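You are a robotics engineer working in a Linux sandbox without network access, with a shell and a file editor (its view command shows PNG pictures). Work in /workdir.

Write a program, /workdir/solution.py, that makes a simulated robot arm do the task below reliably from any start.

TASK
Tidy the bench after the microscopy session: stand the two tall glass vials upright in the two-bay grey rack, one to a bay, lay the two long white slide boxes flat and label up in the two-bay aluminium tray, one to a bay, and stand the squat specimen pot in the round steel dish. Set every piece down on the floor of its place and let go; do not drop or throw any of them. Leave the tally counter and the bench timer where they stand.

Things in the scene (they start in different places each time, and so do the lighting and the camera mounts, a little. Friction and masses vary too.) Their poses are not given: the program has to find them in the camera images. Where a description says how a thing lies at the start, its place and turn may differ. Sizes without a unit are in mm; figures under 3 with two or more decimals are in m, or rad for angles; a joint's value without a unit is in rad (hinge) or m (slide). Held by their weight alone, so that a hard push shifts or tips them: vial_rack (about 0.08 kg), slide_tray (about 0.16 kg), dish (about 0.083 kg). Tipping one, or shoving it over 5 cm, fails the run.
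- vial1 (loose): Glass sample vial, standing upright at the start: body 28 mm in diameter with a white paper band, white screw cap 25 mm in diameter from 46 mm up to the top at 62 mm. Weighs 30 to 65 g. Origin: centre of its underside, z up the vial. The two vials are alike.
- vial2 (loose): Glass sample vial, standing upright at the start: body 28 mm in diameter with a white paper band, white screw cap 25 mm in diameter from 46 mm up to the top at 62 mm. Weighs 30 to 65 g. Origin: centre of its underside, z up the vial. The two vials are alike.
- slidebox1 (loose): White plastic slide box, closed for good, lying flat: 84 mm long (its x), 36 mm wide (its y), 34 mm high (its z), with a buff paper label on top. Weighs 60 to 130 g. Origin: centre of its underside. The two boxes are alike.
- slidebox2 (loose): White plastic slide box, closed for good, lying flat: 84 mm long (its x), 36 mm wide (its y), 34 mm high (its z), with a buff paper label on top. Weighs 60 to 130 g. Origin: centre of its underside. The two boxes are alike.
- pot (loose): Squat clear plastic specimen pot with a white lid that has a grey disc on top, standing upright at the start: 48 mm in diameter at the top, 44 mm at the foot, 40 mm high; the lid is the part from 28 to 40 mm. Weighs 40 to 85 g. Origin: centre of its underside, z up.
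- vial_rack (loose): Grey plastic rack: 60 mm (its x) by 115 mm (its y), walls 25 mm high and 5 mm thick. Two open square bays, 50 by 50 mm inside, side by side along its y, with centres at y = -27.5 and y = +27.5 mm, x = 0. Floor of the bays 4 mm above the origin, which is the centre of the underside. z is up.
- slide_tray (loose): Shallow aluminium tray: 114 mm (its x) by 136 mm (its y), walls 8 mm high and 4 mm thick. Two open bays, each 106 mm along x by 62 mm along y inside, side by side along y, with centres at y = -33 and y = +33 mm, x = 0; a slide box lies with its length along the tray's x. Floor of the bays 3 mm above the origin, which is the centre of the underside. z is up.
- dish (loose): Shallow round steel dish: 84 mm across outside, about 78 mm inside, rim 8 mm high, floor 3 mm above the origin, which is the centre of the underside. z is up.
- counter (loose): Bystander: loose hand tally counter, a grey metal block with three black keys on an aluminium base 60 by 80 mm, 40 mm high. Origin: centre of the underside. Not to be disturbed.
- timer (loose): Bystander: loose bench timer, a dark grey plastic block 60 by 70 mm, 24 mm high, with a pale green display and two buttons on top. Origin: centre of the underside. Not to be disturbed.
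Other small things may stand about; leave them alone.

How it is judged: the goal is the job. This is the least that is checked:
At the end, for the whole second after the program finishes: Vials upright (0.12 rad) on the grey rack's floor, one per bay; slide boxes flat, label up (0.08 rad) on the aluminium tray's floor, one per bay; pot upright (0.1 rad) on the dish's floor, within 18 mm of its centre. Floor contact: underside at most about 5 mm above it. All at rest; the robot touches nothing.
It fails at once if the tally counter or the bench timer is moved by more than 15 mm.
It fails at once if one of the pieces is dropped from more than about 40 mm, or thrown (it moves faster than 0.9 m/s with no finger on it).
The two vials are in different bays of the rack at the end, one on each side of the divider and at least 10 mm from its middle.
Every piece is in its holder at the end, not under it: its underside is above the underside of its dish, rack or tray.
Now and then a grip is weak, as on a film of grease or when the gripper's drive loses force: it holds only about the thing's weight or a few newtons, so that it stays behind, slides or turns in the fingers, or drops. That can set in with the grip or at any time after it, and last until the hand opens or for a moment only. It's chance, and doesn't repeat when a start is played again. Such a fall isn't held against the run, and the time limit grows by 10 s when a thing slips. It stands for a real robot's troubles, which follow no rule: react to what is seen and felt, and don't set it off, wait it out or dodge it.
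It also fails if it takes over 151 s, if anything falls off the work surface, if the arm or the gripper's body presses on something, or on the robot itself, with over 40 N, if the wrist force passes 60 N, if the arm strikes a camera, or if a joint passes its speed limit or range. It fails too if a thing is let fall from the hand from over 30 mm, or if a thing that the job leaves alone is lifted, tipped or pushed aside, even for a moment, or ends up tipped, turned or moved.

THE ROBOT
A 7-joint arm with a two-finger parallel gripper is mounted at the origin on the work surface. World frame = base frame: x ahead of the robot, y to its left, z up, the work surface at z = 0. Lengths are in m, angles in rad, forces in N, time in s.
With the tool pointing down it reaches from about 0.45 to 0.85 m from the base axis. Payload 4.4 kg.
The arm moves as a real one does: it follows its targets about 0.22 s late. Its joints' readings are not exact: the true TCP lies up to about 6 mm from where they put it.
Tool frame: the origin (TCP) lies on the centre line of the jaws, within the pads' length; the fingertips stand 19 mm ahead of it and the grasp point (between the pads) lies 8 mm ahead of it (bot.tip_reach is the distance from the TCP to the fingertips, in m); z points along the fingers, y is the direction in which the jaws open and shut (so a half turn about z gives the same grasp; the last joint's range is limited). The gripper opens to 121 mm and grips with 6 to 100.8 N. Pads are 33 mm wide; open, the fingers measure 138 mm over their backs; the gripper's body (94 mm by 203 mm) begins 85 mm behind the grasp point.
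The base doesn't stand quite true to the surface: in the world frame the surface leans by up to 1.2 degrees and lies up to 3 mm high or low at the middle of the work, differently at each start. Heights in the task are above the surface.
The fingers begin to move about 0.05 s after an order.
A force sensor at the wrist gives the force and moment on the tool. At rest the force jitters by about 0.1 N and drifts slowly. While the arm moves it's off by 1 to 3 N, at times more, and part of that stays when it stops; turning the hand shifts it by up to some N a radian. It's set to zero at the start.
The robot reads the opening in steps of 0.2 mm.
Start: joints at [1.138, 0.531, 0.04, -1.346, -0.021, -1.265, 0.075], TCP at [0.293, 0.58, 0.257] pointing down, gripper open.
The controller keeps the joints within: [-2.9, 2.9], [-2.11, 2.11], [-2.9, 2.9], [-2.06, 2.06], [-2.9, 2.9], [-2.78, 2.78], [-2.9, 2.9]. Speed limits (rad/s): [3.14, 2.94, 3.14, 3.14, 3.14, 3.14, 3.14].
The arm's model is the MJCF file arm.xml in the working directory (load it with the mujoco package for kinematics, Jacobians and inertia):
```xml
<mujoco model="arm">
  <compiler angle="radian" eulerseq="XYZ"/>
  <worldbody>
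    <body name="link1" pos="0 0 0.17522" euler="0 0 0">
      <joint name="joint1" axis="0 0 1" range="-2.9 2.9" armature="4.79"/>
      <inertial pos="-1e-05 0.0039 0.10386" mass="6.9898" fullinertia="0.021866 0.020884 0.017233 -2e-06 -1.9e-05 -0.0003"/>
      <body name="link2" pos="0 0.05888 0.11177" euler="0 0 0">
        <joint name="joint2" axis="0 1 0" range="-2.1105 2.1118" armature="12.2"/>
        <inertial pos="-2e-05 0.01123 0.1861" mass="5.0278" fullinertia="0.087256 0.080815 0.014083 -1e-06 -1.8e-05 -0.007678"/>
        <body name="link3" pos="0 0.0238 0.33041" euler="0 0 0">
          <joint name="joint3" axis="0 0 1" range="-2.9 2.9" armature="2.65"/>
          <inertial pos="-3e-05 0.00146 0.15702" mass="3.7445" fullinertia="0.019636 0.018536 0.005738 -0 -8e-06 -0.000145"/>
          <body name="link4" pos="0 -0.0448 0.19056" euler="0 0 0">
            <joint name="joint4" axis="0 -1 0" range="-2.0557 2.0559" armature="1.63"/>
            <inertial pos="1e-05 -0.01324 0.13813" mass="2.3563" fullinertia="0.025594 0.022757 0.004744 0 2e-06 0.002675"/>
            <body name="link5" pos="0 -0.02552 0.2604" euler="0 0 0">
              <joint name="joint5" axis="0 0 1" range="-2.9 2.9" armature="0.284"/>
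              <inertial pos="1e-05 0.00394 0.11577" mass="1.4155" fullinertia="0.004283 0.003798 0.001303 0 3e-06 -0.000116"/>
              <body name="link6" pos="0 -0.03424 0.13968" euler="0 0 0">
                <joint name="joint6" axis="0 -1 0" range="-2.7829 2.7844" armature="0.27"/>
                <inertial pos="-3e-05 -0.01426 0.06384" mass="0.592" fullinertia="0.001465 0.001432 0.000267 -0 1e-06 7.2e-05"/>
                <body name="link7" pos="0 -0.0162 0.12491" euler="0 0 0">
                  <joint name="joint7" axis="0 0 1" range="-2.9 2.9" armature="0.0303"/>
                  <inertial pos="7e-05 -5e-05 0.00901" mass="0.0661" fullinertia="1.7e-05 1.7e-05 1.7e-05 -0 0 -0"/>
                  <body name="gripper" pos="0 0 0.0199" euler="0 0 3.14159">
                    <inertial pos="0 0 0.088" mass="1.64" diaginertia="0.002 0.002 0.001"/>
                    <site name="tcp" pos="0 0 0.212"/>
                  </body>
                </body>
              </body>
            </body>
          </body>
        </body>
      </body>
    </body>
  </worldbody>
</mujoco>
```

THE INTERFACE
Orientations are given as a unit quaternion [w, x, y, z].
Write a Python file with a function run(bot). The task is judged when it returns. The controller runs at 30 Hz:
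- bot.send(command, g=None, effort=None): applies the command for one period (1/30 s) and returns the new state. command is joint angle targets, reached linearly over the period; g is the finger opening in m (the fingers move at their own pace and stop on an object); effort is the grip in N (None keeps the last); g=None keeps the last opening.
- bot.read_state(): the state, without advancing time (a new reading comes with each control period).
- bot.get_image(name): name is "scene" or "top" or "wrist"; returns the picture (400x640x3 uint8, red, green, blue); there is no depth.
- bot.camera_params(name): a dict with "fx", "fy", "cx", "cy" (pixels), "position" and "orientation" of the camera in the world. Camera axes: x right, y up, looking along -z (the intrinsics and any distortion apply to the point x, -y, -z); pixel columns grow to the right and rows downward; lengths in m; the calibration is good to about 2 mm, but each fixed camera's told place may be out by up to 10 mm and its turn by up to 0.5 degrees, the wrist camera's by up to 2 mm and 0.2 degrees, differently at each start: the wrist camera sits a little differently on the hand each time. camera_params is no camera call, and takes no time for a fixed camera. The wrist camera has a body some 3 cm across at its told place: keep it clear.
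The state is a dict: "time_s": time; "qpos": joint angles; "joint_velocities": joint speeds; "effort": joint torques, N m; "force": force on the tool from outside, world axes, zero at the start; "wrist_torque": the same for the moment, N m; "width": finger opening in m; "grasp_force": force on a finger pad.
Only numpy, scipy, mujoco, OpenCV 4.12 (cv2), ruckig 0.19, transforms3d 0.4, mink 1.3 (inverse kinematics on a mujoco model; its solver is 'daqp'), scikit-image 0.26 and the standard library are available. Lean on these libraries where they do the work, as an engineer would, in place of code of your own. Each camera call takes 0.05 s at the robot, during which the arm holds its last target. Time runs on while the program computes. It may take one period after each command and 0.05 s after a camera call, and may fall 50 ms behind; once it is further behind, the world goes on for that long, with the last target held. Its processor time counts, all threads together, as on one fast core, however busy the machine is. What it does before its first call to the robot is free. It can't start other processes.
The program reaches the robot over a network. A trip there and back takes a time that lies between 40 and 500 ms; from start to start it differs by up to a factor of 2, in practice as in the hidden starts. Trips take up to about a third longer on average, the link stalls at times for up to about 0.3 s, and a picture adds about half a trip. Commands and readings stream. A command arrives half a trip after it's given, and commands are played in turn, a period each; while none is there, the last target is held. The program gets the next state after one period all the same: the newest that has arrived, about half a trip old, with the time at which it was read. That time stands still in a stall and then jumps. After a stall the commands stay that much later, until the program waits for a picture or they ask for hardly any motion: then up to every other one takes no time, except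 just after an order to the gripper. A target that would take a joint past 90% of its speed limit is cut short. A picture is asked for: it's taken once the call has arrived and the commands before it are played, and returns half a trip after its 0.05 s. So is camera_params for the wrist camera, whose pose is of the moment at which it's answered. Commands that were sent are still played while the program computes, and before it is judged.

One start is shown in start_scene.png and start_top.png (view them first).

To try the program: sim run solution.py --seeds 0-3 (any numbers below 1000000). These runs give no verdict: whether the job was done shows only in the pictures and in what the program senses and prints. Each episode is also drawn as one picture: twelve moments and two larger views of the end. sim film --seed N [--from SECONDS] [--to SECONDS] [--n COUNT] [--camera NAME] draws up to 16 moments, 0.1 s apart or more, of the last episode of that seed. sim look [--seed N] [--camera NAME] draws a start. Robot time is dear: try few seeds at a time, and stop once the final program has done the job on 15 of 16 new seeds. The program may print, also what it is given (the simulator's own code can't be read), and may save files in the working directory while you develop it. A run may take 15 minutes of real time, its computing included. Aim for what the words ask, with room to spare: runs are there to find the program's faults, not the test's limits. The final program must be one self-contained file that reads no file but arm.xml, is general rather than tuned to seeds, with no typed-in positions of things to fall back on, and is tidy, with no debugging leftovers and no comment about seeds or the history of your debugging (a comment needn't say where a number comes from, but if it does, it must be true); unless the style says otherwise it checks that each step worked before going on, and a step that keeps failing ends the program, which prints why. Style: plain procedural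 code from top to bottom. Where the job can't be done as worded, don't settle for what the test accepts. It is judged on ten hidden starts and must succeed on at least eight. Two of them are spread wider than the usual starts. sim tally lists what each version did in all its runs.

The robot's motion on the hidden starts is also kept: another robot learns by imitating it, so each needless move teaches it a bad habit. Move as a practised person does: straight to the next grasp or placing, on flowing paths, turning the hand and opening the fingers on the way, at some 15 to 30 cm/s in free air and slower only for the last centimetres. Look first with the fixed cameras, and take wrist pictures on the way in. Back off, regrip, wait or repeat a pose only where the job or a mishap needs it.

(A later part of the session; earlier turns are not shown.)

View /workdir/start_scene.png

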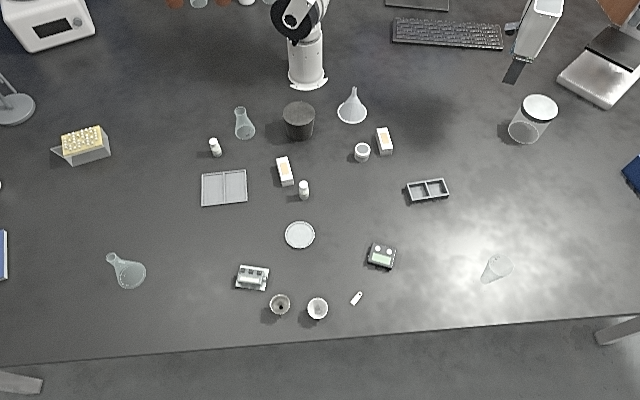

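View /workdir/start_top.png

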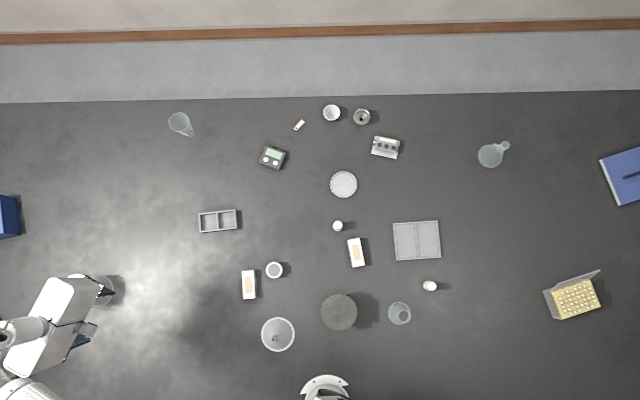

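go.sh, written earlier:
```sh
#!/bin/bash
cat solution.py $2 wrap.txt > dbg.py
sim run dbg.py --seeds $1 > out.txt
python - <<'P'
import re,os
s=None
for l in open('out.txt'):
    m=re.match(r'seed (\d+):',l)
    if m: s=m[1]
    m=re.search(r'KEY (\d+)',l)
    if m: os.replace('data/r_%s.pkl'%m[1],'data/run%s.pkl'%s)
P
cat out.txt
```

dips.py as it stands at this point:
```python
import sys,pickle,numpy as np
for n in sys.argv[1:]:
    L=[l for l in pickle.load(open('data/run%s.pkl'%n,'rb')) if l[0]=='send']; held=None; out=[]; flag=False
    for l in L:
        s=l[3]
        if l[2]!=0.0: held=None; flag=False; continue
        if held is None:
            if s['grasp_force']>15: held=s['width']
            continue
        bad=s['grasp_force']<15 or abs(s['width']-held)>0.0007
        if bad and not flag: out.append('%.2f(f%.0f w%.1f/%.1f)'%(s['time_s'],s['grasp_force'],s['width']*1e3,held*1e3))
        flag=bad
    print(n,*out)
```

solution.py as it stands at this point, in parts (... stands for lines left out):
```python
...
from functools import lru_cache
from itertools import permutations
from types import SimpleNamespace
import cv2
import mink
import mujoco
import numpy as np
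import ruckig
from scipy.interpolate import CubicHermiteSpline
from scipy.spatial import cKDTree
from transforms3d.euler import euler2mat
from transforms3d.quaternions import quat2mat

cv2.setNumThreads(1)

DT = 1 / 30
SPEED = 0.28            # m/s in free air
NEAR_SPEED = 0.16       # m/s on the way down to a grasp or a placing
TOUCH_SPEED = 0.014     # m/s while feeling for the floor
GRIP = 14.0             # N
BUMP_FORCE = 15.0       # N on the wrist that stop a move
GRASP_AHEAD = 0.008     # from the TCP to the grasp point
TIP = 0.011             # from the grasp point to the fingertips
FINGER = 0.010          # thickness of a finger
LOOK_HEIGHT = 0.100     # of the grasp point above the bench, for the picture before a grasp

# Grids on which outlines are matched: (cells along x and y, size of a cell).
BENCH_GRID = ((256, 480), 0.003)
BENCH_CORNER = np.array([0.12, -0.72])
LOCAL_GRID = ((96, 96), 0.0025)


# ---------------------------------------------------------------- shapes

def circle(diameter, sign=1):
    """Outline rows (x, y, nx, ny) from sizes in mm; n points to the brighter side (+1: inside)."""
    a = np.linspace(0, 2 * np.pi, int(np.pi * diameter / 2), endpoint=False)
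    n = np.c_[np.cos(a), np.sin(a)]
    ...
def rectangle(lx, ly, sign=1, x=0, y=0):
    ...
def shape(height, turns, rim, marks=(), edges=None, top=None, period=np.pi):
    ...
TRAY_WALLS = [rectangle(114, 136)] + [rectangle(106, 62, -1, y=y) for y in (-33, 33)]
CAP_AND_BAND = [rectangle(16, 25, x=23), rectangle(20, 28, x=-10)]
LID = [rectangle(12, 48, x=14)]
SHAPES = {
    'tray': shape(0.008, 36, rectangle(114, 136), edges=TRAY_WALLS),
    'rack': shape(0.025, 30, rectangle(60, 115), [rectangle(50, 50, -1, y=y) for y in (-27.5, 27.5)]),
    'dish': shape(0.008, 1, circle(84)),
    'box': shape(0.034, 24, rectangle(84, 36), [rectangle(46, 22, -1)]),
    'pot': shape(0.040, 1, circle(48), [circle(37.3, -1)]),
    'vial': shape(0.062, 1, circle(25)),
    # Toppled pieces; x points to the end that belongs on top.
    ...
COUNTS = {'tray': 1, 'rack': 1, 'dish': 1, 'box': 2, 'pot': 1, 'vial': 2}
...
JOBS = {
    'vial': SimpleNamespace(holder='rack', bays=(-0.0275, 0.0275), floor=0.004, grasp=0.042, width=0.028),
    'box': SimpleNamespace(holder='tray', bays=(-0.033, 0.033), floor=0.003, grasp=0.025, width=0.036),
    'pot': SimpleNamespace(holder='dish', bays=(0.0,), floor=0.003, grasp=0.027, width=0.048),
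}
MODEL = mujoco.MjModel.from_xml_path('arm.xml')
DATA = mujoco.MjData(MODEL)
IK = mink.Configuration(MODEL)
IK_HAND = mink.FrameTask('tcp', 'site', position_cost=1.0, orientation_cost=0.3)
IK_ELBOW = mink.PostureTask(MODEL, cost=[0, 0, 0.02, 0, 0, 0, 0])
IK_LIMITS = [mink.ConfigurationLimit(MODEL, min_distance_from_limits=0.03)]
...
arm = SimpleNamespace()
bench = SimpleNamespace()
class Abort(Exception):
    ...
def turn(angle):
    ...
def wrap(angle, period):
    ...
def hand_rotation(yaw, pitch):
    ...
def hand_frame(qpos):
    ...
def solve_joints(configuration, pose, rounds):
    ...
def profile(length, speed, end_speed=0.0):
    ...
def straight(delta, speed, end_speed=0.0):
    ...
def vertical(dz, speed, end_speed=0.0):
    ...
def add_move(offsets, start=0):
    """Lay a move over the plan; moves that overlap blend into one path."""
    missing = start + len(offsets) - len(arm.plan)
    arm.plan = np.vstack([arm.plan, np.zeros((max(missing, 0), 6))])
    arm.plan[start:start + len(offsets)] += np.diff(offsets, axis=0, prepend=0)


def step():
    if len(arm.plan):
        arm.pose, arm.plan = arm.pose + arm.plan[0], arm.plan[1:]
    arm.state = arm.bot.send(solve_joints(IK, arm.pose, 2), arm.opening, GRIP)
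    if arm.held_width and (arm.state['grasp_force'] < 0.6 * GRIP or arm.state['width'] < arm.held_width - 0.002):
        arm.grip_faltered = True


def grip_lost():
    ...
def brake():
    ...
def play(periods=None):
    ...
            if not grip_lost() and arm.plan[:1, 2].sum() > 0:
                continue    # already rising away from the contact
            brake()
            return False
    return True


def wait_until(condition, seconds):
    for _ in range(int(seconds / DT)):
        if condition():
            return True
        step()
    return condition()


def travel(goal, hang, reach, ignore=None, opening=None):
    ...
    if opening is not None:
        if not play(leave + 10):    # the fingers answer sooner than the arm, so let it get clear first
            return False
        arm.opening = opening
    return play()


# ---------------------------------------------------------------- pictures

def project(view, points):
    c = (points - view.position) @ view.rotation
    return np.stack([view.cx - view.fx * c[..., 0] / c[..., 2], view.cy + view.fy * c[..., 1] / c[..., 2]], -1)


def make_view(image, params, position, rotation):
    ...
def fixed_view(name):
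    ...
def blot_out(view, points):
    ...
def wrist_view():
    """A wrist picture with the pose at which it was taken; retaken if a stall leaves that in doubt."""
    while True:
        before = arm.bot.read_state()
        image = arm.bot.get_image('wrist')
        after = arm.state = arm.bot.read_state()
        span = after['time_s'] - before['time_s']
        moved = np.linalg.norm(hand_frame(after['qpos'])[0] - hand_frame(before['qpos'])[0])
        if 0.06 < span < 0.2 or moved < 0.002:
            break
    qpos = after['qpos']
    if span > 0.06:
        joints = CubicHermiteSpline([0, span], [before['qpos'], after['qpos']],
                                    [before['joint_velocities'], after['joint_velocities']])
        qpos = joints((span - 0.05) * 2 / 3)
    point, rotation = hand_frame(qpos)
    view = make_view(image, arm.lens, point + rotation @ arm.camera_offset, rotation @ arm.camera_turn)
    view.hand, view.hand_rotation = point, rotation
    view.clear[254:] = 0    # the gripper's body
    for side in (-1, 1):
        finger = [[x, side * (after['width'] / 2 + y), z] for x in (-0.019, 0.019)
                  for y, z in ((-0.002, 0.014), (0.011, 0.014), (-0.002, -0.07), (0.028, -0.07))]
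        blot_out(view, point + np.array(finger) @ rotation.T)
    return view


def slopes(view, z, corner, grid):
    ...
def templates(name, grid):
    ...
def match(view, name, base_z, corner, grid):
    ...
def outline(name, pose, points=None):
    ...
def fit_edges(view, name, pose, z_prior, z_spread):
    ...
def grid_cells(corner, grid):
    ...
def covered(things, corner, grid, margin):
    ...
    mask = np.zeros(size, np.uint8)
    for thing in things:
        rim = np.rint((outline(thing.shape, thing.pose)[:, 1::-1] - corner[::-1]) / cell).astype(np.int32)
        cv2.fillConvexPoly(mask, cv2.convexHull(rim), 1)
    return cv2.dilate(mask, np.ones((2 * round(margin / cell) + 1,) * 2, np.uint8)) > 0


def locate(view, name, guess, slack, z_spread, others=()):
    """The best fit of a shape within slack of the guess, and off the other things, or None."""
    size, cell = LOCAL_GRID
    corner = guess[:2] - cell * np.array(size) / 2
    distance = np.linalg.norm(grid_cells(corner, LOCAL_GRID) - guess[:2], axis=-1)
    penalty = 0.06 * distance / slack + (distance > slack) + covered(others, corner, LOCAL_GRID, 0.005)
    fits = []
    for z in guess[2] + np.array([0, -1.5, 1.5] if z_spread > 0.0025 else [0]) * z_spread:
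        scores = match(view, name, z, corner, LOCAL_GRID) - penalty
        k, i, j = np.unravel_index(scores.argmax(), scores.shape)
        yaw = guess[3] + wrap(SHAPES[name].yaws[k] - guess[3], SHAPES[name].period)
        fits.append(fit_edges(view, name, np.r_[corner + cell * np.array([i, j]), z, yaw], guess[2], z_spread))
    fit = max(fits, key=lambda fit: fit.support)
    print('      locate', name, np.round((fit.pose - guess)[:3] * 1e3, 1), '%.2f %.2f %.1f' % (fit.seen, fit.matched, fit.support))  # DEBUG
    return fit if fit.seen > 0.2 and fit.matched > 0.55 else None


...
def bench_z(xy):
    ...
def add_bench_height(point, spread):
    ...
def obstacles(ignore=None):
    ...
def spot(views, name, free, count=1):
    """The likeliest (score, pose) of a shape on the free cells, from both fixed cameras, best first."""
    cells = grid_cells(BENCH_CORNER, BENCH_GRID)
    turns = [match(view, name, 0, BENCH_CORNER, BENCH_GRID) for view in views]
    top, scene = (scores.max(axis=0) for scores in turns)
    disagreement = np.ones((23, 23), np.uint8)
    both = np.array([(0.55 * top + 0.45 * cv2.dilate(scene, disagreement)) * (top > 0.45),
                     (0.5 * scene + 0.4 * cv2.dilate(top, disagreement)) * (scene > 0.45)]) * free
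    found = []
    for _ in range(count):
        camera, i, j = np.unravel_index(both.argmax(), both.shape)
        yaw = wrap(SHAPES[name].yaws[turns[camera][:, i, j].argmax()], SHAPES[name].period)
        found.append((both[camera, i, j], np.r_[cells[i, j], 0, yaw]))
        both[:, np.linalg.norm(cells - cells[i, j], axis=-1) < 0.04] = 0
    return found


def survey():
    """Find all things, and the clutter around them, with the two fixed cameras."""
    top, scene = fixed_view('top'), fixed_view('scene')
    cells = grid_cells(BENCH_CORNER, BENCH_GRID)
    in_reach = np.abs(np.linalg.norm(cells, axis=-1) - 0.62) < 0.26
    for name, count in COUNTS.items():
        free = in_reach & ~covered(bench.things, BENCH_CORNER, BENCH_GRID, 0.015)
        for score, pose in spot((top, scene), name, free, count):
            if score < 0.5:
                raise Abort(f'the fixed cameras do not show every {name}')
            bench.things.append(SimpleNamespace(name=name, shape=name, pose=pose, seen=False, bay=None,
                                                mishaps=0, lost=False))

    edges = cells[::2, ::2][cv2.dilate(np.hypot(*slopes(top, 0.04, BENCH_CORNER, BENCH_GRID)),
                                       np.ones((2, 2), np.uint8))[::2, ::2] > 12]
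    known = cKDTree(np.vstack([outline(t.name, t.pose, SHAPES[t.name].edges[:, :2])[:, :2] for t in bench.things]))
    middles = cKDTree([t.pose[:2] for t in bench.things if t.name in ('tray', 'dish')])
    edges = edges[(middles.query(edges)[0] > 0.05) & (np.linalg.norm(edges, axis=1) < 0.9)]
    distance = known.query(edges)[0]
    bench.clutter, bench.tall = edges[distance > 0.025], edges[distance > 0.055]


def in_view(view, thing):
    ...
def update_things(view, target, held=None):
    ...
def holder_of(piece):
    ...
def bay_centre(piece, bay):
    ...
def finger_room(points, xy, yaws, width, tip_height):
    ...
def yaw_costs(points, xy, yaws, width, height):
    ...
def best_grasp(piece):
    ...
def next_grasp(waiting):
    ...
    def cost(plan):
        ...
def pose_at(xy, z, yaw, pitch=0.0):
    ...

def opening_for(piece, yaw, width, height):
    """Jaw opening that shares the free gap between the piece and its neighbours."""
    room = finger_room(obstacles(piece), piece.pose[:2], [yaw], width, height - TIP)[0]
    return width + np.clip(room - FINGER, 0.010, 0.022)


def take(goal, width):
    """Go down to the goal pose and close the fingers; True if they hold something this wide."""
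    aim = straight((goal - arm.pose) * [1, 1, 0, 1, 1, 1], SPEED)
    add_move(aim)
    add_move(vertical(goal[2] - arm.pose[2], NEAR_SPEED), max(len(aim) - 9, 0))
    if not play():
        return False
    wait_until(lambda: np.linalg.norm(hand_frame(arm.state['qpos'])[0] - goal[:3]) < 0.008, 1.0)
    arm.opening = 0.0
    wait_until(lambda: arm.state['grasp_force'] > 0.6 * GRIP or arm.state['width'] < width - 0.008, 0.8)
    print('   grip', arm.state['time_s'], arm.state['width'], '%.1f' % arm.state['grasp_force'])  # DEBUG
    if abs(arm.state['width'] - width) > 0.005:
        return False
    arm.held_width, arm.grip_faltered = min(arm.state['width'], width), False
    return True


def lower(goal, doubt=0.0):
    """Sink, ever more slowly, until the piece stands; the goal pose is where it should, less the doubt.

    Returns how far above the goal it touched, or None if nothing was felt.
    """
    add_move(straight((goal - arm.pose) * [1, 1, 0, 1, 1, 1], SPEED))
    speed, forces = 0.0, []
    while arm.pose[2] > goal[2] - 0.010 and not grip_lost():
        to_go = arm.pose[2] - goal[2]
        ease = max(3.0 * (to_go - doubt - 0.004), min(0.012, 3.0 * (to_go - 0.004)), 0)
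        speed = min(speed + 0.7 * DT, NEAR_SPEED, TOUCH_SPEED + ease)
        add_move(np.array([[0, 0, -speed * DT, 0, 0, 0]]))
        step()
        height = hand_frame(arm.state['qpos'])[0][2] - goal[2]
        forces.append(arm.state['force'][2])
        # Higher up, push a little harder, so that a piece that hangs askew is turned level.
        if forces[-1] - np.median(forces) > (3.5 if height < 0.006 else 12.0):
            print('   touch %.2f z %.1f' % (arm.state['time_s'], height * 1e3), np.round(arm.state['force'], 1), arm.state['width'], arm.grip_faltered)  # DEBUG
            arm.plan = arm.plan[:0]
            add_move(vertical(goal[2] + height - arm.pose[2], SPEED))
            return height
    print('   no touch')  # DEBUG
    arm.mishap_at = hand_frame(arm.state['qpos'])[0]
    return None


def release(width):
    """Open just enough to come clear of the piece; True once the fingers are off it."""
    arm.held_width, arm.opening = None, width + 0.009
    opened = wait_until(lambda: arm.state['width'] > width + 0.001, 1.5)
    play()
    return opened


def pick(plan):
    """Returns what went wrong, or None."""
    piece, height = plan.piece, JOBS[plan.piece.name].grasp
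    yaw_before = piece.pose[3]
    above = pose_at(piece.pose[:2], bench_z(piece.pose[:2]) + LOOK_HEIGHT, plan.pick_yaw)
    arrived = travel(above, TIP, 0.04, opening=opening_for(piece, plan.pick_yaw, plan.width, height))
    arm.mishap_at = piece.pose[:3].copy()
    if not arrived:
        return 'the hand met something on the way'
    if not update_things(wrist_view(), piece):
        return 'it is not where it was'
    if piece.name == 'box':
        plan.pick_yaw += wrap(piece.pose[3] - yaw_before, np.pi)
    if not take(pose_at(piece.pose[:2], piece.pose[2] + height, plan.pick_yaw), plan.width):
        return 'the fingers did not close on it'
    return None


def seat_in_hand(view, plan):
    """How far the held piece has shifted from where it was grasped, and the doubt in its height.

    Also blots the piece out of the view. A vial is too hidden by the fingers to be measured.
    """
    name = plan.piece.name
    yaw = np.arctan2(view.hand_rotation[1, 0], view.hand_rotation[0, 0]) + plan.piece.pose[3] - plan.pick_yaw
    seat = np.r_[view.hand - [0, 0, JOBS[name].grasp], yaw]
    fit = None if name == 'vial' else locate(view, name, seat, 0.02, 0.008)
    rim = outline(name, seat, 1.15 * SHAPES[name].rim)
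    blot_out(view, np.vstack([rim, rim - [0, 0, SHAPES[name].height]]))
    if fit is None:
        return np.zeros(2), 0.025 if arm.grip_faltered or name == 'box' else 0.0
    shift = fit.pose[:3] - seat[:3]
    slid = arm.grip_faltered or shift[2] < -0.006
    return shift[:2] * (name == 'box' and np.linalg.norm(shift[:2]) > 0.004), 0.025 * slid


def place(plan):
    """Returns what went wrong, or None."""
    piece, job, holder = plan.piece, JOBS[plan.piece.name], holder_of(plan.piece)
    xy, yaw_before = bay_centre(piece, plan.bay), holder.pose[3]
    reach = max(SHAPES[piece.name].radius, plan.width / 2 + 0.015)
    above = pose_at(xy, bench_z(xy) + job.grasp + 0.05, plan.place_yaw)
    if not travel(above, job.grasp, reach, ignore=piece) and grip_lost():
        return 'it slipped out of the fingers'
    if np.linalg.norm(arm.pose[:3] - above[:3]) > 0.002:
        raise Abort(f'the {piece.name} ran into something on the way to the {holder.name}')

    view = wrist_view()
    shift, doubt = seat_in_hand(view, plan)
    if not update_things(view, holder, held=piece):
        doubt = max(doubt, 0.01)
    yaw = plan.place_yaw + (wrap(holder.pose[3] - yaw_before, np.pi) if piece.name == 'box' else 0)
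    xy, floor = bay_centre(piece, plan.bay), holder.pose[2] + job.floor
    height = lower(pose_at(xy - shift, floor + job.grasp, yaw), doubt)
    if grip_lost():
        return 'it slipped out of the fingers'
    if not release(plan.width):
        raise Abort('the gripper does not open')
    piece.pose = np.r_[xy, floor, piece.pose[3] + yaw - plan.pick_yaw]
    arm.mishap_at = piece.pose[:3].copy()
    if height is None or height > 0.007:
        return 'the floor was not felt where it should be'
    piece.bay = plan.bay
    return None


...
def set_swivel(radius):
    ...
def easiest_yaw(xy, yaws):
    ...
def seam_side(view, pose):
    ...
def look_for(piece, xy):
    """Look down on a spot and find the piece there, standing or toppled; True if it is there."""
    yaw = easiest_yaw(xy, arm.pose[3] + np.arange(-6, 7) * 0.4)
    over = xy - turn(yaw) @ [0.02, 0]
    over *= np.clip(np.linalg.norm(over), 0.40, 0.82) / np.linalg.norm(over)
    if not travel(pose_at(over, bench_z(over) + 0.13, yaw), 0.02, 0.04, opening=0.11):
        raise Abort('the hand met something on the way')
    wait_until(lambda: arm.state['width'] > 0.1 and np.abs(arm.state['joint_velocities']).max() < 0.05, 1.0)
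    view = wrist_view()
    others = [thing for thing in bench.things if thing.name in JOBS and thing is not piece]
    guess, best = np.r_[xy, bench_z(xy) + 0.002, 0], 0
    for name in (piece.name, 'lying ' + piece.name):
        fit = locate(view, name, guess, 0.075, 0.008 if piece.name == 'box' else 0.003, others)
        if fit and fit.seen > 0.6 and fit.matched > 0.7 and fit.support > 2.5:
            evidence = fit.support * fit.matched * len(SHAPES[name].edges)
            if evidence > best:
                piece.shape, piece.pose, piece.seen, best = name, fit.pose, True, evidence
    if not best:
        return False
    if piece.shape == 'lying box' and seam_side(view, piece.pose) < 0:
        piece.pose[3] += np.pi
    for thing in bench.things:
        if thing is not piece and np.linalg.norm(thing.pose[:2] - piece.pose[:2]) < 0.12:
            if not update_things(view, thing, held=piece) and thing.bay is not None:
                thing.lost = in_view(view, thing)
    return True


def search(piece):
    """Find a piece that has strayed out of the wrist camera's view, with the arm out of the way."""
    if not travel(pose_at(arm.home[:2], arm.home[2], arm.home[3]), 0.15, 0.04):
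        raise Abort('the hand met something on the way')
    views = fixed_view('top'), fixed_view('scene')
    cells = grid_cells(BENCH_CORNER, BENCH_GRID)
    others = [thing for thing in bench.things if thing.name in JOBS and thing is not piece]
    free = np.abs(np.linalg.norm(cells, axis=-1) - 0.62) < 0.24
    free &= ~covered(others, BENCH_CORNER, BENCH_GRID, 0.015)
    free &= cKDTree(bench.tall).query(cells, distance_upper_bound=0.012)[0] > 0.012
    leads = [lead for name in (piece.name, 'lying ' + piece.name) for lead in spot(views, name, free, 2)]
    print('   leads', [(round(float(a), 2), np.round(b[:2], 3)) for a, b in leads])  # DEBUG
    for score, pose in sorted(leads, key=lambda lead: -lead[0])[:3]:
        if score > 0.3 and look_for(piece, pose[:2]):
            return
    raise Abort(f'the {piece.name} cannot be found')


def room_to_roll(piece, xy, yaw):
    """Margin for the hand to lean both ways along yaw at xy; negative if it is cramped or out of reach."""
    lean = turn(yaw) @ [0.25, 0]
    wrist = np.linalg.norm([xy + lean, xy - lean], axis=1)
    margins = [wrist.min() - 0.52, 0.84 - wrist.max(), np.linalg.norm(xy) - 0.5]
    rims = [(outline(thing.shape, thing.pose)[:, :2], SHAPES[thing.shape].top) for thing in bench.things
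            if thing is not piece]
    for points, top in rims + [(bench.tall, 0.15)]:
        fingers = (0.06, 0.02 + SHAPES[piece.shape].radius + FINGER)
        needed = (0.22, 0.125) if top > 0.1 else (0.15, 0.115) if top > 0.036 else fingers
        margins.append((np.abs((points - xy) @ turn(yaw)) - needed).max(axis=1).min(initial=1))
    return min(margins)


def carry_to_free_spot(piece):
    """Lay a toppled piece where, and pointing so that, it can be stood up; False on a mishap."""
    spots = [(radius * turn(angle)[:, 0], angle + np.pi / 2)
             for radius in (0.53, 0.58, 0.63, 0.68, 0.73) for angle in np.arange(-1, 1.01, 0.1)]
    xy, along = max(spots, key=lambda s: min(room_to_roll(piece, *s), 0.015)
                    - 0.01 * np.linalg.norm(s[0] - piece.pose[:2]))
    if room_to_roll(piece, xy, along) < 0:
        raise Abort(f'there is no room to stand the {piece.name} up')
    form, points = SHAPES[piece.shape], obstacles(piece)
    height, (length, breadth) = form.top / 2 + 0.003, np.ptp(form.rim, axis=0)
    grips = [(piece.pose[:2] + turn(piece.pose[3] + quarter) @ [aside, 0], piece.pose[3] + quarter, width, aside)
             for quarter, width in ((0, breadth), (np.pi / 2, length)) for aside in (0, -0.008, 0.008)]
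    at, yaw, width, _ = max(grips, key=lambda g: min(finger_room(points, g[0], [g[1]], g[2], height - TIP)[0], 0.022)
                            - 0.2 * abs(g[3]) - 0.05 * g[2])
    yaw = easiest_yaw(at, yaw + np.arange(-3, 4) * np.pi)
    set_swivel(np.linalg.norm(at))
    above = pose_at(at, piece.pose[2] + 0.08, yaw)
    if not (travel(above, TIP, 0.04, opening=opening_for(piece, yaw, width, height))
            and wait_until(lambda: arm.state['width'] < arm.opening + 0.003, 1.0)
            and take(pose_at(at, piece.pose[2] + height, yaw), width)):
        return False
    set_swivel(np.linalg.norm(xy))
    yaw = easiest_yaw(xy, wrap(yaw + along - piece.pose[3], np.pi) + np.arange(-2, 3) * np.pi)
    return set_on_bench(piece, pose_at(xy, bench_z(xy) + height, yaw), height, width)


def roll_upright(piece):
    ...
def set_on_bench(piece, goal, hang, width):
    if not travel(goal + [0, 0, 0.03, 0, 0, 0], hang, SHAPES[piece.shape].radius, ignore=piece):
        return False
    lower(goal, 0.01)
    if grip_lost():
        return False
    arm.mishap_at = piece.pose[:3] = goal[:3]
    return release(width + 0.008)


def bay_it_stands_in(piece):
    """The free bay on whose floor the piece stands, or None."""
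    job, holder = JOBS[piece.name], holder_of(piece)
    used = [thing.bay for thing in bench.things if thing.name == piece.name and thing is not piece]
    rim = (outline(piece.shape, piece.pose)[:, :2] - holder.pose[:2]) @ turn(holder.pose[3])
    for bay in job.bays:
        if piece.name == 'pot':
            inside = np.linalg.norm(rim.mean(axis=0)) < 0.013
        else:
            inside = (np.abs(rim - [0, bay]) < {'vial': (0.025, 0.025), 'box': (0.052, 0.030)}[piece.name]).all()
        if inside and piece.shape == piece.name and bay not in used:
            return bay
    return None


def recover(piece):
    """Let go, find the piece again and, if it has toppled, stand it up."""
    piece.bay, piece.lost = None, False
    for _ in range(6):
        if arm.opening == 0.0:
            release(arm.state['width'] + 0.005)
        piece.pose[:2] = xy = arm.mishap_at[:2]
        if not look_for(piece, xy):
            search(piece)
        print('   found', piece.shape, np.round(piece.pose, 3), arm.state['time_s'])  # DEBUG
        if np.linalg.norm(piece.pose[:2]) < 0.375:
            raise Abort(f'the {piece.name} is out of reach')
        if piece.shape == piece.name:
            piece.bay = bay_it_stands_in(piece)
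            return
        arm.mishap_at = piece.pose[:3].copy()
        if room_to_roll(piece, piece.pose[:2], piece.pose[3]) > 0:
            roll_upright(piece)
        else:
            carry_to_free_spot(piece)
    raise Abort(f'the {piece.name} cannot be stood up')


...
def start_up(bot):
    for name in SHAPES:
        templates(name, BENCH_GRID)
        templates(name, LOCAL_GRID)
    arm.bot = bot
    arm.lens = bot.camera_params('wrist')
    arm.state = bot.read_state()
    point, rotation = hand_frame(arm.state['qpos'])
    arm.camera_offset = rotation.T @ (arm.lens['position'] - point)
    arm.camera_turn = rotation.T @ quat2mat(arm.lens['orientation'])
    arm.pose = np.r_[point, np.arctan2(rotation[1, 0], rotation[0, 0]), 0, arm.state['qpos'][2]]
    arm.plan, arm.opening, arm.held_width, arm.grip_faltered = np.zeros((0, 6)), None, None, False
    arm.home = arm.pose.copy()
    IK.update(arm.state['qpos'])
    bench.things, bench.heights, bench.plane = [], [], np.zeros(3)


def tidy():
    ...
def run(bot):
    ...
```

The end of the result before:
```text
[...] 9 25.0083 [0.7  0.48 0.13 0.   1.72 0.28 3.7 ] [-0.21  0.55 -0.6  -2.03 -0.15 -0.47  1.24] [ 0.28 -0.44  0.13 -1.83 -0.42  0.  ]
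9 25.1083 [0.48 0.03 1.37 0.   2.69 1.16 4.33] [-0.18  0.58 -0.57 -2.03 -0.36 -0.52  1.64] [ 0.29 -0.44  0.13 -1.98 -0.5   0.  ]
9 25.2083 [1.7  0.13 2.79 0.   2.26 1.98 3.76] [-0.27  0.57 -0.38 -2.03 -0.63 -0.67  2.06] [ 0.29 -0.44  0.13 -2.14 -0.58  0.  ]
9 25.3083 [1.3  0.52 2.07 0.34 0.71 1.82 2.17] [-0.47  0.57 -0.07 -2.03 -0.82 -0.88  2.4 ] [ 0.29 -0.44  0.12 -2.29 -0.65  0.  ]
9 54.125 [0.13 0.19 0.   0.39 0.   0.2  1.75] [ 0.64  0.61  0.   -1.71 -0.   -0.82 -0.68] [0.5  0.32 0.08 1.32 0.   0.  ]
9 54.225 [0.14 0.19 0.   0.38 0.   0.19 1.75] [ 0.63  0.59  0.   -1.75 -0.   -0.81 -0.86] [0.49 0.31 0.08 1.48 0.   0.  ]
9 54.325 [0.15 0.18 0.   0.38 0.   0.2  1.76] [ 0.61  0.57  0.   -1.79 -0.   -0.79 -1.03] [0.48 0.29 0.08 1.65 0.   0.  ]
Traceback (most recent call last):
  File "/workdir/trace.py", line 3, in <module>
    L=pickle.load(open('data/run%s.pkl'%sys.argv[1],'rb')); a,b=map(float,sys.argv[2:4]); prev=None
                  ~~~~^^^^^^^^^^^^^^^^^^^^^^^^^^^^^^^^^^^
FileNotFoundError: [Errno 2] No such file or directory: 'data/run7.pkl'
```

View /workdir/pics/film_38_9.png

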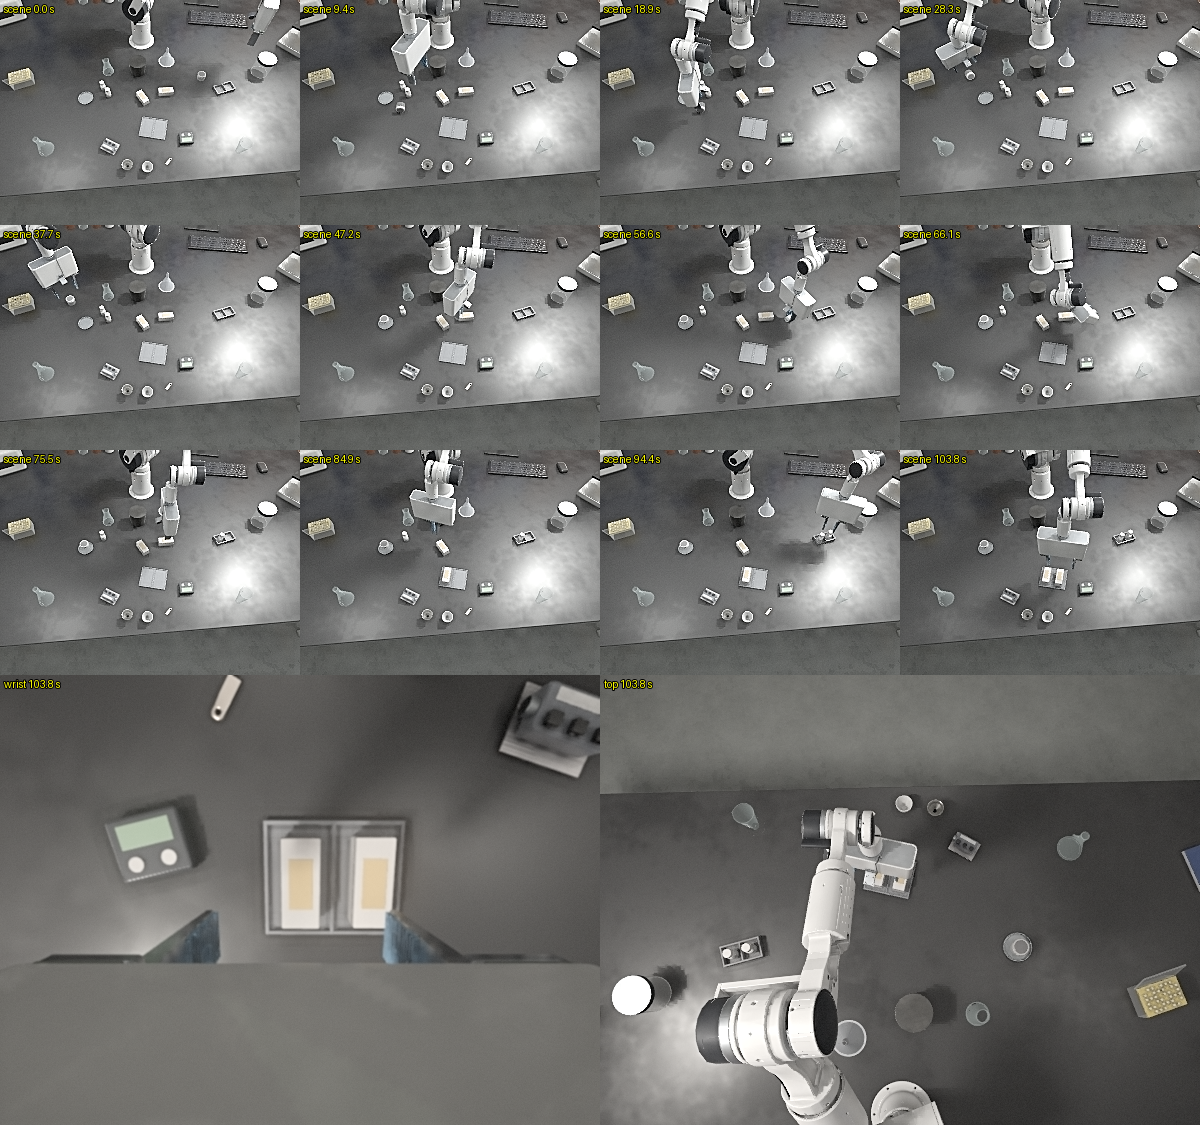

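```bash
cd /workdir; python - <<'E'
s=open('solution.py').read()
def rep(a,b):
    global s
    assert s.count(a)>=1,a
    s=s.replace(a,b)
def between(a,b,new):
    global s
    i=s.index(a); j=s.index(b,i) if b else len(s); s=s[:i]+new+s[j:]
rep("LOCAL_GRID = ((96, 96), 0.0025)\n","LOCAL_GRID = ((96, 96), 0.0025)\nWIDE_GRID = ((160, 160), 0.0025)\n")
rep("NEAR_SPEED = 0.16       # m/s on the way down to a grasp or a placing\n","NEAR_SPEED = 0.16       # m/s on the way down to a grasp\nLOWER_SPEED = 0.11      # m/s on the way down with a piece\n")
between("def step():","def wait_until",'''def feel(state):
    """Take in a new state. If the piece is gone, open at once so that the fingers cannot come down on it."""
    arm.state = state
    if arm.held_width is None:
        return
    closed = arm.held_width - state['width']
    arm.grip_faltered |= state['grasp_force'] < 0.6 * GRIP or closed > 0.002
    if closed > 0.0042 or (closed > 0.0015 and state['grasp_force'] < 0.05):
        arm.mishap_at = hand_frame(state['qpos'])[0]
        arm.opening, arm.held_width, arm.dropped = arm.held_width + 0.018, None, True


def step():
    if len(arm.plan):
        arm.pose, arm.plan = arm.pose + arm.plan[0], arm.plan[1:]
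    feel(arm.bot.send(solve_joints(IK, arm.pose, 2), arm.opening, GRIP))


def halt():
    """Replace the plan by a quick stop, taking back any descent that the arm has yet to follow."""
    arm.plan = arm.plan[:7] * np.linspace(7 / 8, 1 / 8, 7)[:len(arm.plan), None]
    behind = hand_frame(arm.state['qpos'])[0][2] - arm.pose[2]
    if behind > 0:
        arm.plan[:, 2] = 0
        add_move(np.outer([0.3, 0.7, 1.0], [0, 0, behind, 0, 0, 0]))
    while len(arm.plan):
        step()


def play(periods=None):
    """Run the plan; halt and return False if the piece in the hand is lost or the hand meets something."""
    for _ in range(len(arm.plan[:periods])):
        rising = arm.plan[0, 2] > 0
        step()
        if arm.dropped or (np.linalg.norm(arm.state['force']) > BUMP_FORCE and not rising):
            halt()
            return False
    return True


''')
rep("        after = arm.state = arm.bot.read_state()\n","        after = arm.bot.read_state()\n        feel(after)\n")
between("def locate(","    fits = []",'''def free_cells(piece, corner, grid):
    """Mask of the grid cells where a stray piece may be: off the other pieces and the clutter."""
    others = [thing for thing in bench.things if thing.name in JOBS and thing is not piece]
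    clutter = cKDTree(bench.tall).query(grid_cells(corner, grid), distance_upper_bound=0.01)[0] < 0.01
    return ~(covered(others, corner, grid, 0.008) | clutter)


def locate(view, name, guess, slack, z_spread, stray=None):
    """The best fit of a shape within slack of the guess in a wrist picture, or None."""
    grid = WIDE_GRID if stray else LOCAL_GRID
    corner = guess[:2] - grid[1] * np.array(grid[0]) / 2
    cells = grid_cells(corner, grid)
    distance = np.linalg.norm(cells - guess[:2], axis=-1)
    penalty = 0.06 * distance / slack + (distance > slack) + (~free_cells(stray, corner, grid) if stray else 0)
''')
rep("match(view, name, z, corner, LOCAL_GRID) - penalty","match(view, name, z, corner, grid) - penalty")
rep("np.r_[corner + cell * np.array([i, j]), z, yaw]","np.r_[cells[i, j], z, yaw]")
between("def take(","def pick(",'''def take(goal, width):
    """Go down to the goal pose and close the fingers; True if they hold something this wide."""
    aim = straight((goal - arm.pose) * [1, 1, 0, 1, 1, 1], SPEED)
    add_move(aim)
    add_move(vertical(goal[2] - arm.pose[2], NEAR_SPEED), max(len(aim) - 9, 0))
    if not play():
        return False
    wait_until(lambda: np.linalg.norm(hand_frame(arm.state['qpos'])[0] - goal[:3]) < 0.008, 1.0)
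    opening, arm.opening = arm.opening, width - 0.012
    wait_until(lambda: arm.state['width'] < width + 0.004 and arm.state['grasp_force'] > 0.6 * GRIP, 0.8)
    print('   grip', arm.state['time_s'], arm.state['width'], '%.1f' % arm.state['grasp_force'])  # DEBUG
    if abs(arm.state['width'] - width) > 0.005:
        arm.opening = opening
        wait_until(lambda: arm.state['width'] > opening - 0.003, 0.8)
        return False
    arm.held_width, arm.grip_faltered = min(arm.state['width'], width), False
    arm.opening = arm.held_width - 0.006
    return True


def lower(goal, doubt=0.0):
    """Sink ever more slowly until a touch, which is due at the goal pose or up to the doubt above it.

    Returns how far above the goal the touch came, or None if there was none.
    """
    add_move(straight((goal - arm.pose) * [1, 1, 0, 1, 1, 1], SPEED))
    speed, forces, touch = 0.0, [], None
    while touch is None and arm.pose[2] > goal[2] - 0.010 and not arm.dropped:
        to_go = arm.pose[2] - goal[2] - 0.004
        sure = to_go - max(doubt, 0.025 * arm.grip_faltered)
        speed = min(speed + 0.7 * DT, LOWER_SPEED, TOUCH_SPEED + max(3 * sure, min(3 * to_go, 0.012), 0))
        add_move(np.array([[0, 0, -speed * DT, 0, 0, 0]]))
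        step()
        height = hand_frame(arm.state['qpos'])[0][2] - goal[2]
        forces.append(arm.state['force'][2])
        push, jump = forces[-1] - np.median(forces), forces[-1] - np.median(forces[-7:])
        # Higher up it takes a harder push, which turns a piece that hangs askew level.
        if push > 12 or (height < 0.006 and (push > 3.5 or jump > 1.8)):
            touch = height
            print('   touch %.2f z %.1f' % (arm.state['time_s'], height * 1e3), np.round(arm.state['force'], 1), arm.state['width'], arm.grip_faltered)  # DEBUG
    if arm.dropped:
        halt()
    else:
        arm.plan = arm.plan[:0]
        add_move(vertical(hand_frame(arm.state['qpos'])[0][2] - arm.pose[2], SPEED))
    return touch


def release(width):
    """Open just enough to come clear of the piece."""
    arm.held_width, arm.opening = None, width + 0.009
    if not wait_until(lambda: arm.state['width'] > width + 0.001, 2.0):
        raise Abort('the gripper does not open')
    play()


''')
rep("""        return np.zeros(2), 0.025 if arm.grip_faltered or name == 'box' else 0.0
    shift = fit.pose[:3] - seat[:3]
    slid = arm.grip_faltered or shift[2] < -0.006
    return shift[:2] * (name == 'box' and np.linalg.norm(shift[:2]) > 0.004), 0.025 * slid
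""","""        return np.zeros(2), 0.0 if name == 'vial' else 0.025
    shift = fit.pose[:3] - seat[:3]
    return shift[:2] * (name == 'box' and np.linalg.norm(shift[:2]) > 0.004), 0.025 * (shift[2] < -0.006)
""")
rep("""    if not travel(above, job.grasp, reach, ignore=piece) and grip_lost():
        return 'it slipped out of the fingers'
    if np.linalg.norm(arm.pose[:3] - above[:3]) > 0.002:
        raise""","""    if not travel(above, job.grasp, reach, ignore=piece):
        if arm.dropped:
            return 'it slipped out of the fingers'
        raise""")
rep("""    if grip_lost():
        return 'it slipped out of the fingers'
    if not release(plan.width):
        raise Abort('the gripper does not open')
""","""    if arm.dropped:
        return 'it slipped out of the fingers'
    release(plan.width)
""")
between("    others = [thing for thing in bench.things if thing.name in JOBS and thing is not piece]\n    guess","        if fit and fit.seen","""    guess, best = np.r_[xy, bench_z(xy) + 0.002, 0], 0
    for name in (piece.name, 'lying ' + piece.name):
        fit = locate(view, name, guess, 0.15, 0.008 if piece.name == 'box' else 0.003, stray=piece)
""")
between("    cells = grid_cells(BENCH_CORNER, BENCH_GRID)\n    others","    leads =","""    in_reach = np.abs(np.linalg.norm(grid_cells(BENCH_CORNER, BENCH_GRID), axis=-1) - 0.62) < 0.24
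    free = in_reach & free_cells(piece, BENCH_CORNER, BENCH_GRID)
""")
rep("np.linalg.norm(xy) - 0.5]","np.linalg.norm(xy) - 0.53]")
rep("(0.53, 0.58, 0.63, 0.68, 0.73)","(0.55, 0.59, 0.63, 0.67, 0.71, 0.75)")
between("def carry_to_free_spot","    spots","def carry_to_free_spot(piece):\n    \"\"\"Lay a toppled piece where, and pointing so that, it can be stood up.\"\"\"\n")
between("    above = pose_at(at, piece.pose[2] + 0.08","def bay_it",'''    travel_empty(pose_at(at, piece.pose[2] + 0.08, yaw), opening_for(piece, yaw, width, height))
    if take(pose_at(at, piece.pose[2] + height, yaw), width):
        set_swivel(np.linalg.norm(xy))
        yaw = easiest_yaw(xy, wrap(yaw + along - piece.pose[3], np.pi) + np.arange(-2, 3) * np.pi)
        set_on_bench(piece, pose_at(xy, bench_z(xy) + height, yaw), height, width)


def roll_upright(piece):
    """Grasp a toppled piece with the hand leaning one way and set it down leaning the other."""
    length, width = np.ptp(SHAPES[piece.shape].rim, axis=0)
    corner = 0.020      # how far the leaning fingers reach below the grasp point
    upright_height = max(length / 2, corner + 0.006)
    at = piece.pose[:2] + turn(piece.pose[3]) @ [upright_height - length / 2, 0]
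    arm.swivel = 0.0
    yaw = easiest_yaw(at, piece.pose[3] + np.arange(-3, 4) * np.pi)
    pitch = np.pi / 4 * np.cos(yaw - piece.pose[3])
    travel_empty(pose_at(at, bench_z(at) + 0.11, yaw), width + 0.024)
    travel_empty(pose_at(at, bench_z(at) + 0.07, yaw, pitch), width + 0.024)
    surface = bench_z(at) + np.clip(lower(pose_at(at, bench_z(at) + corner, yaw, pitch), 0.008) or 0, -0.01, 0.01)
    play()
    if take(pose_at(at, surface + corner + 0.004, yaw, pitch), width):
        set_on_bench(piece, pose_at(at, surface + upright_height, yaw, -pitch), 0.045, width)


def set_on_bench(piece, goal, hang, width):
    if travel(goal + [0, 0, 0.03, 0, 0, 0], hang, SHAPES[piece.shape].radius, ignore=piece):
        lower(goal, 0.01)
    elif not arm.dropped:
        raise Abort(f'the {piece.name} ran into something on the way')
    if not arm.dropped:
        arm.mishap_at = goal[:3]
        release(width + 0.008)


''')
rep('''# ---------------------------------------------------------------- pictures
''','''def travel_empty(goal, opening, hang=0.02):
    if not travel(goal, hang, 0.04, opening=opening):
        raise Abort('the hand ran into something')


# ---------------------------------------------------------------- pictures
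''')
rep("""    if not travel(pose_at(over, bench_z(over) + 0.13, yaw), 0.02, 0.04, opening=0.11):
        raise Abort('the hand met something on the way')
""","""    travel_empty(pose_at(over, bench_z(over) + 0.13, yaw), 0.11)
""")
rep("""    if not travel(pose_at(arm.home[:2], arm.home[2], arm.home[3]), 0.15, 0.04):
        raise Abort('the hand met something on the way')
""","""    travel_empty(pose_at(arm.home[:2], arm.home[2], arm.home[3]), arm.opening, hang=0.15)
""")
rep("""    arrived = travel(above, TIP, 0.04, opening=opening_for(piece, plan.pick_yaw, plan.width, height))
    arm.mishap_at = piece.pose[:3].copy()
    if not arrived:
        return 'the hand met something on the way'
""","""    travel_empty(above, opening_for(piece, plan.pick_yaw, plan.width, height), hang=TIP)
    arm.mishap_at = piece.pose[:3].copy()
""")
rep("""        if arm.opening == 0.0:
            release(arm.state['width'] + 0.005)
        piece.pose[:2] = xy = arm.mishap_at[:2]
""","""        arm.dropped = arm.grip_faltered = False
        piece.pose[:2] = xy = arm.mishap_at[:2]
""")
rep('"""Let go, find the piece again','"""Find the piece again')
rep("    for _ in range(6):\n        arm.dropped","    for _ in range(8):\n        arm.dropped")
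rep("""        if room_to_roll(piece, piece.pose[:2], piece.pose[3]) > 0:
""","""        if np.linalg.norm(piece.pose[:2] - arm.pose[:2]) > 0.07:
            continue    # too slanted a view to grasp by
        if room_to_roll(piece, piece.pose[:2], piece.pose[3]) > 0:
""")
rep("    over *= np.clip(np.linalg.norm(over), 0.40, 0.82) / np.linalg.norm(over)\n","    over *= np.clip(np.linalg.norm(over), 0.40, 0.82) / np.linalg.norm(over)\n    if np.linalg.norm(over) < 0.48:\n        set_swivel(np.linalg.norm(over) + 0.02)\n")
rep("    arm.plan, arm.opening, arm.held_width, arm.grip_faltered = np.zeros((0, 6)), None, None, False\n","    arm.plan, arm.opening = np.zeros((0, 6)), arm.state['width']\n    arm.held_width, arm.grip_faltered, arm.dropped = None, False, False\n")
assert 'grip_lost' not in s
open('solution.py','w').write(s)
s=open('dips.py').read().replace("if l[2]!=0.0: held=None","if l[2] is None or l[2]>s['width']-0.003: held=None").replace(">15",">10").replace("<15","<10"); open('dips.py','w').write(s)
E
cat > drop.txt <<'E'


_step, _place, _lower = step, place, lower
H = SimpleNamespace(n=None, done=set(), rng=None, low=False)
def place(plan):
    if H.rng is None: H.rng = np.random.default_rng(int(abs(plan.piece.pose[0]) * 1e5))
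    if id(plan.piece) not in H.done and len(H.done) < 4:
        H.done.add(id(plan.piece))
        d = np.linalg.norm(bay_centre(plan.piece, plan.bay) - plan.piece.pose[:2])
        if H.rng.random() < .5: H.low = True
        else: H.n = int(H.rng.uniform(14, 38 + d / .28 * 30)); print('   DROP in', H.n)
    r = _place(plan); H.n = None; H.low = False
    return r
def lower(*a):
    if H.low: H.n = int(H.rng.uniform(1, 12)); H.low = False; print('   DROP lowering', H.n)
    return _lower(*a)
def step():
    if H.n is not None and arm.held_width:
        H.n -= 1
        if H.n == 0: H.keep = arm.opening; arm.opening = arm.held_width + .003
        if H.n == -4: arm.opening = H.keep; H.n = None
    _step()
E
./go.sh 7,10,11 drop.txt | grep -v locate
```

```text
seed 7: stopped at 15.92 s: the force at the wrist passed 60 N (15.92 s, 0.39 s of it while the program computed)
  peaks (forces smoothed over 0.04 s; joint_speed as a share of its limit): {'wrist_N': 67.86, 'joint_speed': 0.65}
  printed:
    0.0417 box w 0.036 yaw 0.39 0.00 cost 0.53
       grip 4.0917 0.035868 14.0
       DROP in 51
       touch 6.23 z 7.2 [-6.5  0.2 30.9] 0.034953 True
    Trouble with a box: the floor was not felt where it should be.
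       found box [0.506 0.361 0.011 0.007] 7.7417
    7.7417 vial w 0.028 yaw 0.00 0.00 cost 0.35
       grip 10.75 0.027084 14.0
       DROP in 32
    Trouble with a vial: it slipped out of the fingers.
       found lying vial [ 0.622 -0.068  0.006 -1.394] 13.6583
seed 10: ran (72.0 s, 0.61 s of it while the program computed)
  peaks (forces smoothed over 0.04 s; joint_speed as a share of its limit): {'wrist_N': 49.32, 'joint_speed': 0.67}
  printed:
    0.025 box w 0.036 yaw 0.92 0.09 cost 0.59
       grip 3.45 0.035868 14.0
       DROP lowering 10
       touch 6.47 z 18.5 [-6.7 -2.1 40.4] 0.032025 True
    Trouble with a box: the floor was not felt where it should be.
       found box [0.592 0.314 0.009 0.153] 8.0417
    8.0417 vial w 0.028 yaw 0.21 0.16 cost 0.27
       grip 10.4083 0.027267 14.0
       DROP in 66
    Trouble with a vial: it slipped out of the fingers.
       found lying vial [ 0.61  -0.263 -0.    -1.808] 14.2417
       found lying vial [ 0.612 -0.265  0.004 -1.805] 15.3833
       grip 18.3417 0.027450000000000002 14.0
       touch 22.85 z 4.8 [ 0.2 -0.5  4.4] 0.027450000000000002 False
       found lying vial [ 0.296  0.466  0.012 -0.575] 24.4583
       touch 28.19 z 0.8 [ 3.8 -4.2 20.7] 0.051972000000000004 False
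       grip 29.2917 0.027450000000000002 14.0
       touch 33.56 z -1.5 [-0.5 -0.1  7.9] 0.027450000000000002 False
       found vial [ 0.304  0.464  0.012 -0.025] 35.9833
    35.9833 vial w 0.028 yaw -0.55 -0.62 cost 0.21
       grip 38.4583 0.027267 14.0
       touch 43.56 z 0.2 [-0.2  0.5  4.1] 0.027267 False
    43.825 pot w 0.048 yaw -0.52 -0.61 cost 0.27
       grip 46.6583 0.04758 14.0
       DROP in 23
    Trouble with a pot: it slipped out of the fingers.
       found pot [ 0.536 -0.154  0.005 -0.061] 49.35
    49.35 pot w 0.048 yaw -0.58 -0.61 cost 0.07
       grip 51.3667 0.04758 14.0
       touch 53.96 z 6.2 [-1.3  1.2 15.9] 0.04758 False
    54.2583 vial w 0.028 yaw -0.80 -0.88 cost 0.31
       grip 56.8917 0.027267 14.0
       DROP lowering 11
       touch 60.31 z 16.5 [ 2.3 -1.4 22. ] 0.024522000000000002 True
    Trouble with a vial: the floor was not felt where it should be.
       found vial [ 0.571 -0.391  0.004  0.067] 62.0167
    62.0167 box w 0.036 yaw 0.92 0.12 cost 0.60
       grip 65.0833 0.035868 14.0
       touch 69.65 z 1.0 [ 0.7 -0.3  4.7] 0.035868 False
    KEY 413723
seed 11: stopped at 47.73 s: the force at the wrist passed 60 N (47.73 s, 0.58 s of it while the program computed)
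  peaks (forces smoothed over 0.04 s; joint_speed as a share of its limit): {'wrist_N': 65.2, 'joint_speed': 0.77}
  printed:
    0.0333 box w 0.036 yaw 1.70 0.00 cost 0.46
       grip 3.4667 0.035868 14.0
       DROP in 53
    Trouble with a box: it slipped out of the fingers.
       found box [ 0.519  0.31  -0.001 -0.054] 7.1167
    7.1167 vial w 0.028 yaw -0.11 -0.10 cost 0.34
       grip 9.9083 0.027267 14.0
       DROP in 40
    Trouble with a vial: it slipped out of the fingers.
       found lying vial [ 4.830e-01 -2.010e-01  1.000e-03 -1.627e+00] 12.5667
       grip 15.2917 0.027450000000000002 14.0
       touch 18.39 z 3.7 [-0.6  1.9 14.3] 0.027450000000000002 False
       found lying vial [ 0.545 -0.454  0.005 -2.27 ] 20.1917
       touch 23.70 z 1.8 [-1.2 -0.4  4.8] 0.051972000000000004 False
       grip 24.6 0.027450000000000002 14.0
       touch 28.97 z -3.1 [0.5 1.2 6.6] 0.027450000000000002 False
       found vial [ 0.54  -0.46   0.005 -0.034] 31.3667
    31.3667 vial w 0.028 yaw -2.39 -2.52 cost 0.08
       grip 33.825 0.027084 14.0
       touch 36.89 z 2.0 [-0.8  0.3  9. ] 0.027084 False
    37.1583 vial w 0.028 yaw -2.61 -2.52 cost 0.14
    Trouble with a vial: it is not where it was.
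       found vial [ 0.382 -0.221  0.002  0.006] 40.1167
    40.1167 vial w 0.028 yaw -2.61 -2.52 cost 0.07
       grip 42.5583 0.027084 14.1
       DROP in 30
    Trouble with a vial: it slipped out of the fingers.
       found lying vial [ 0.474 -0.27   0.004 -0.238] 45.175
seed 7 drawn, picture: /workdir/pics/film_41_7.png
seed 10 drawn, picture: /workdir/pics/film_41_10.png
seed 11 drawn, picture: /workdir/pics/film_41_11.png
3 run
```

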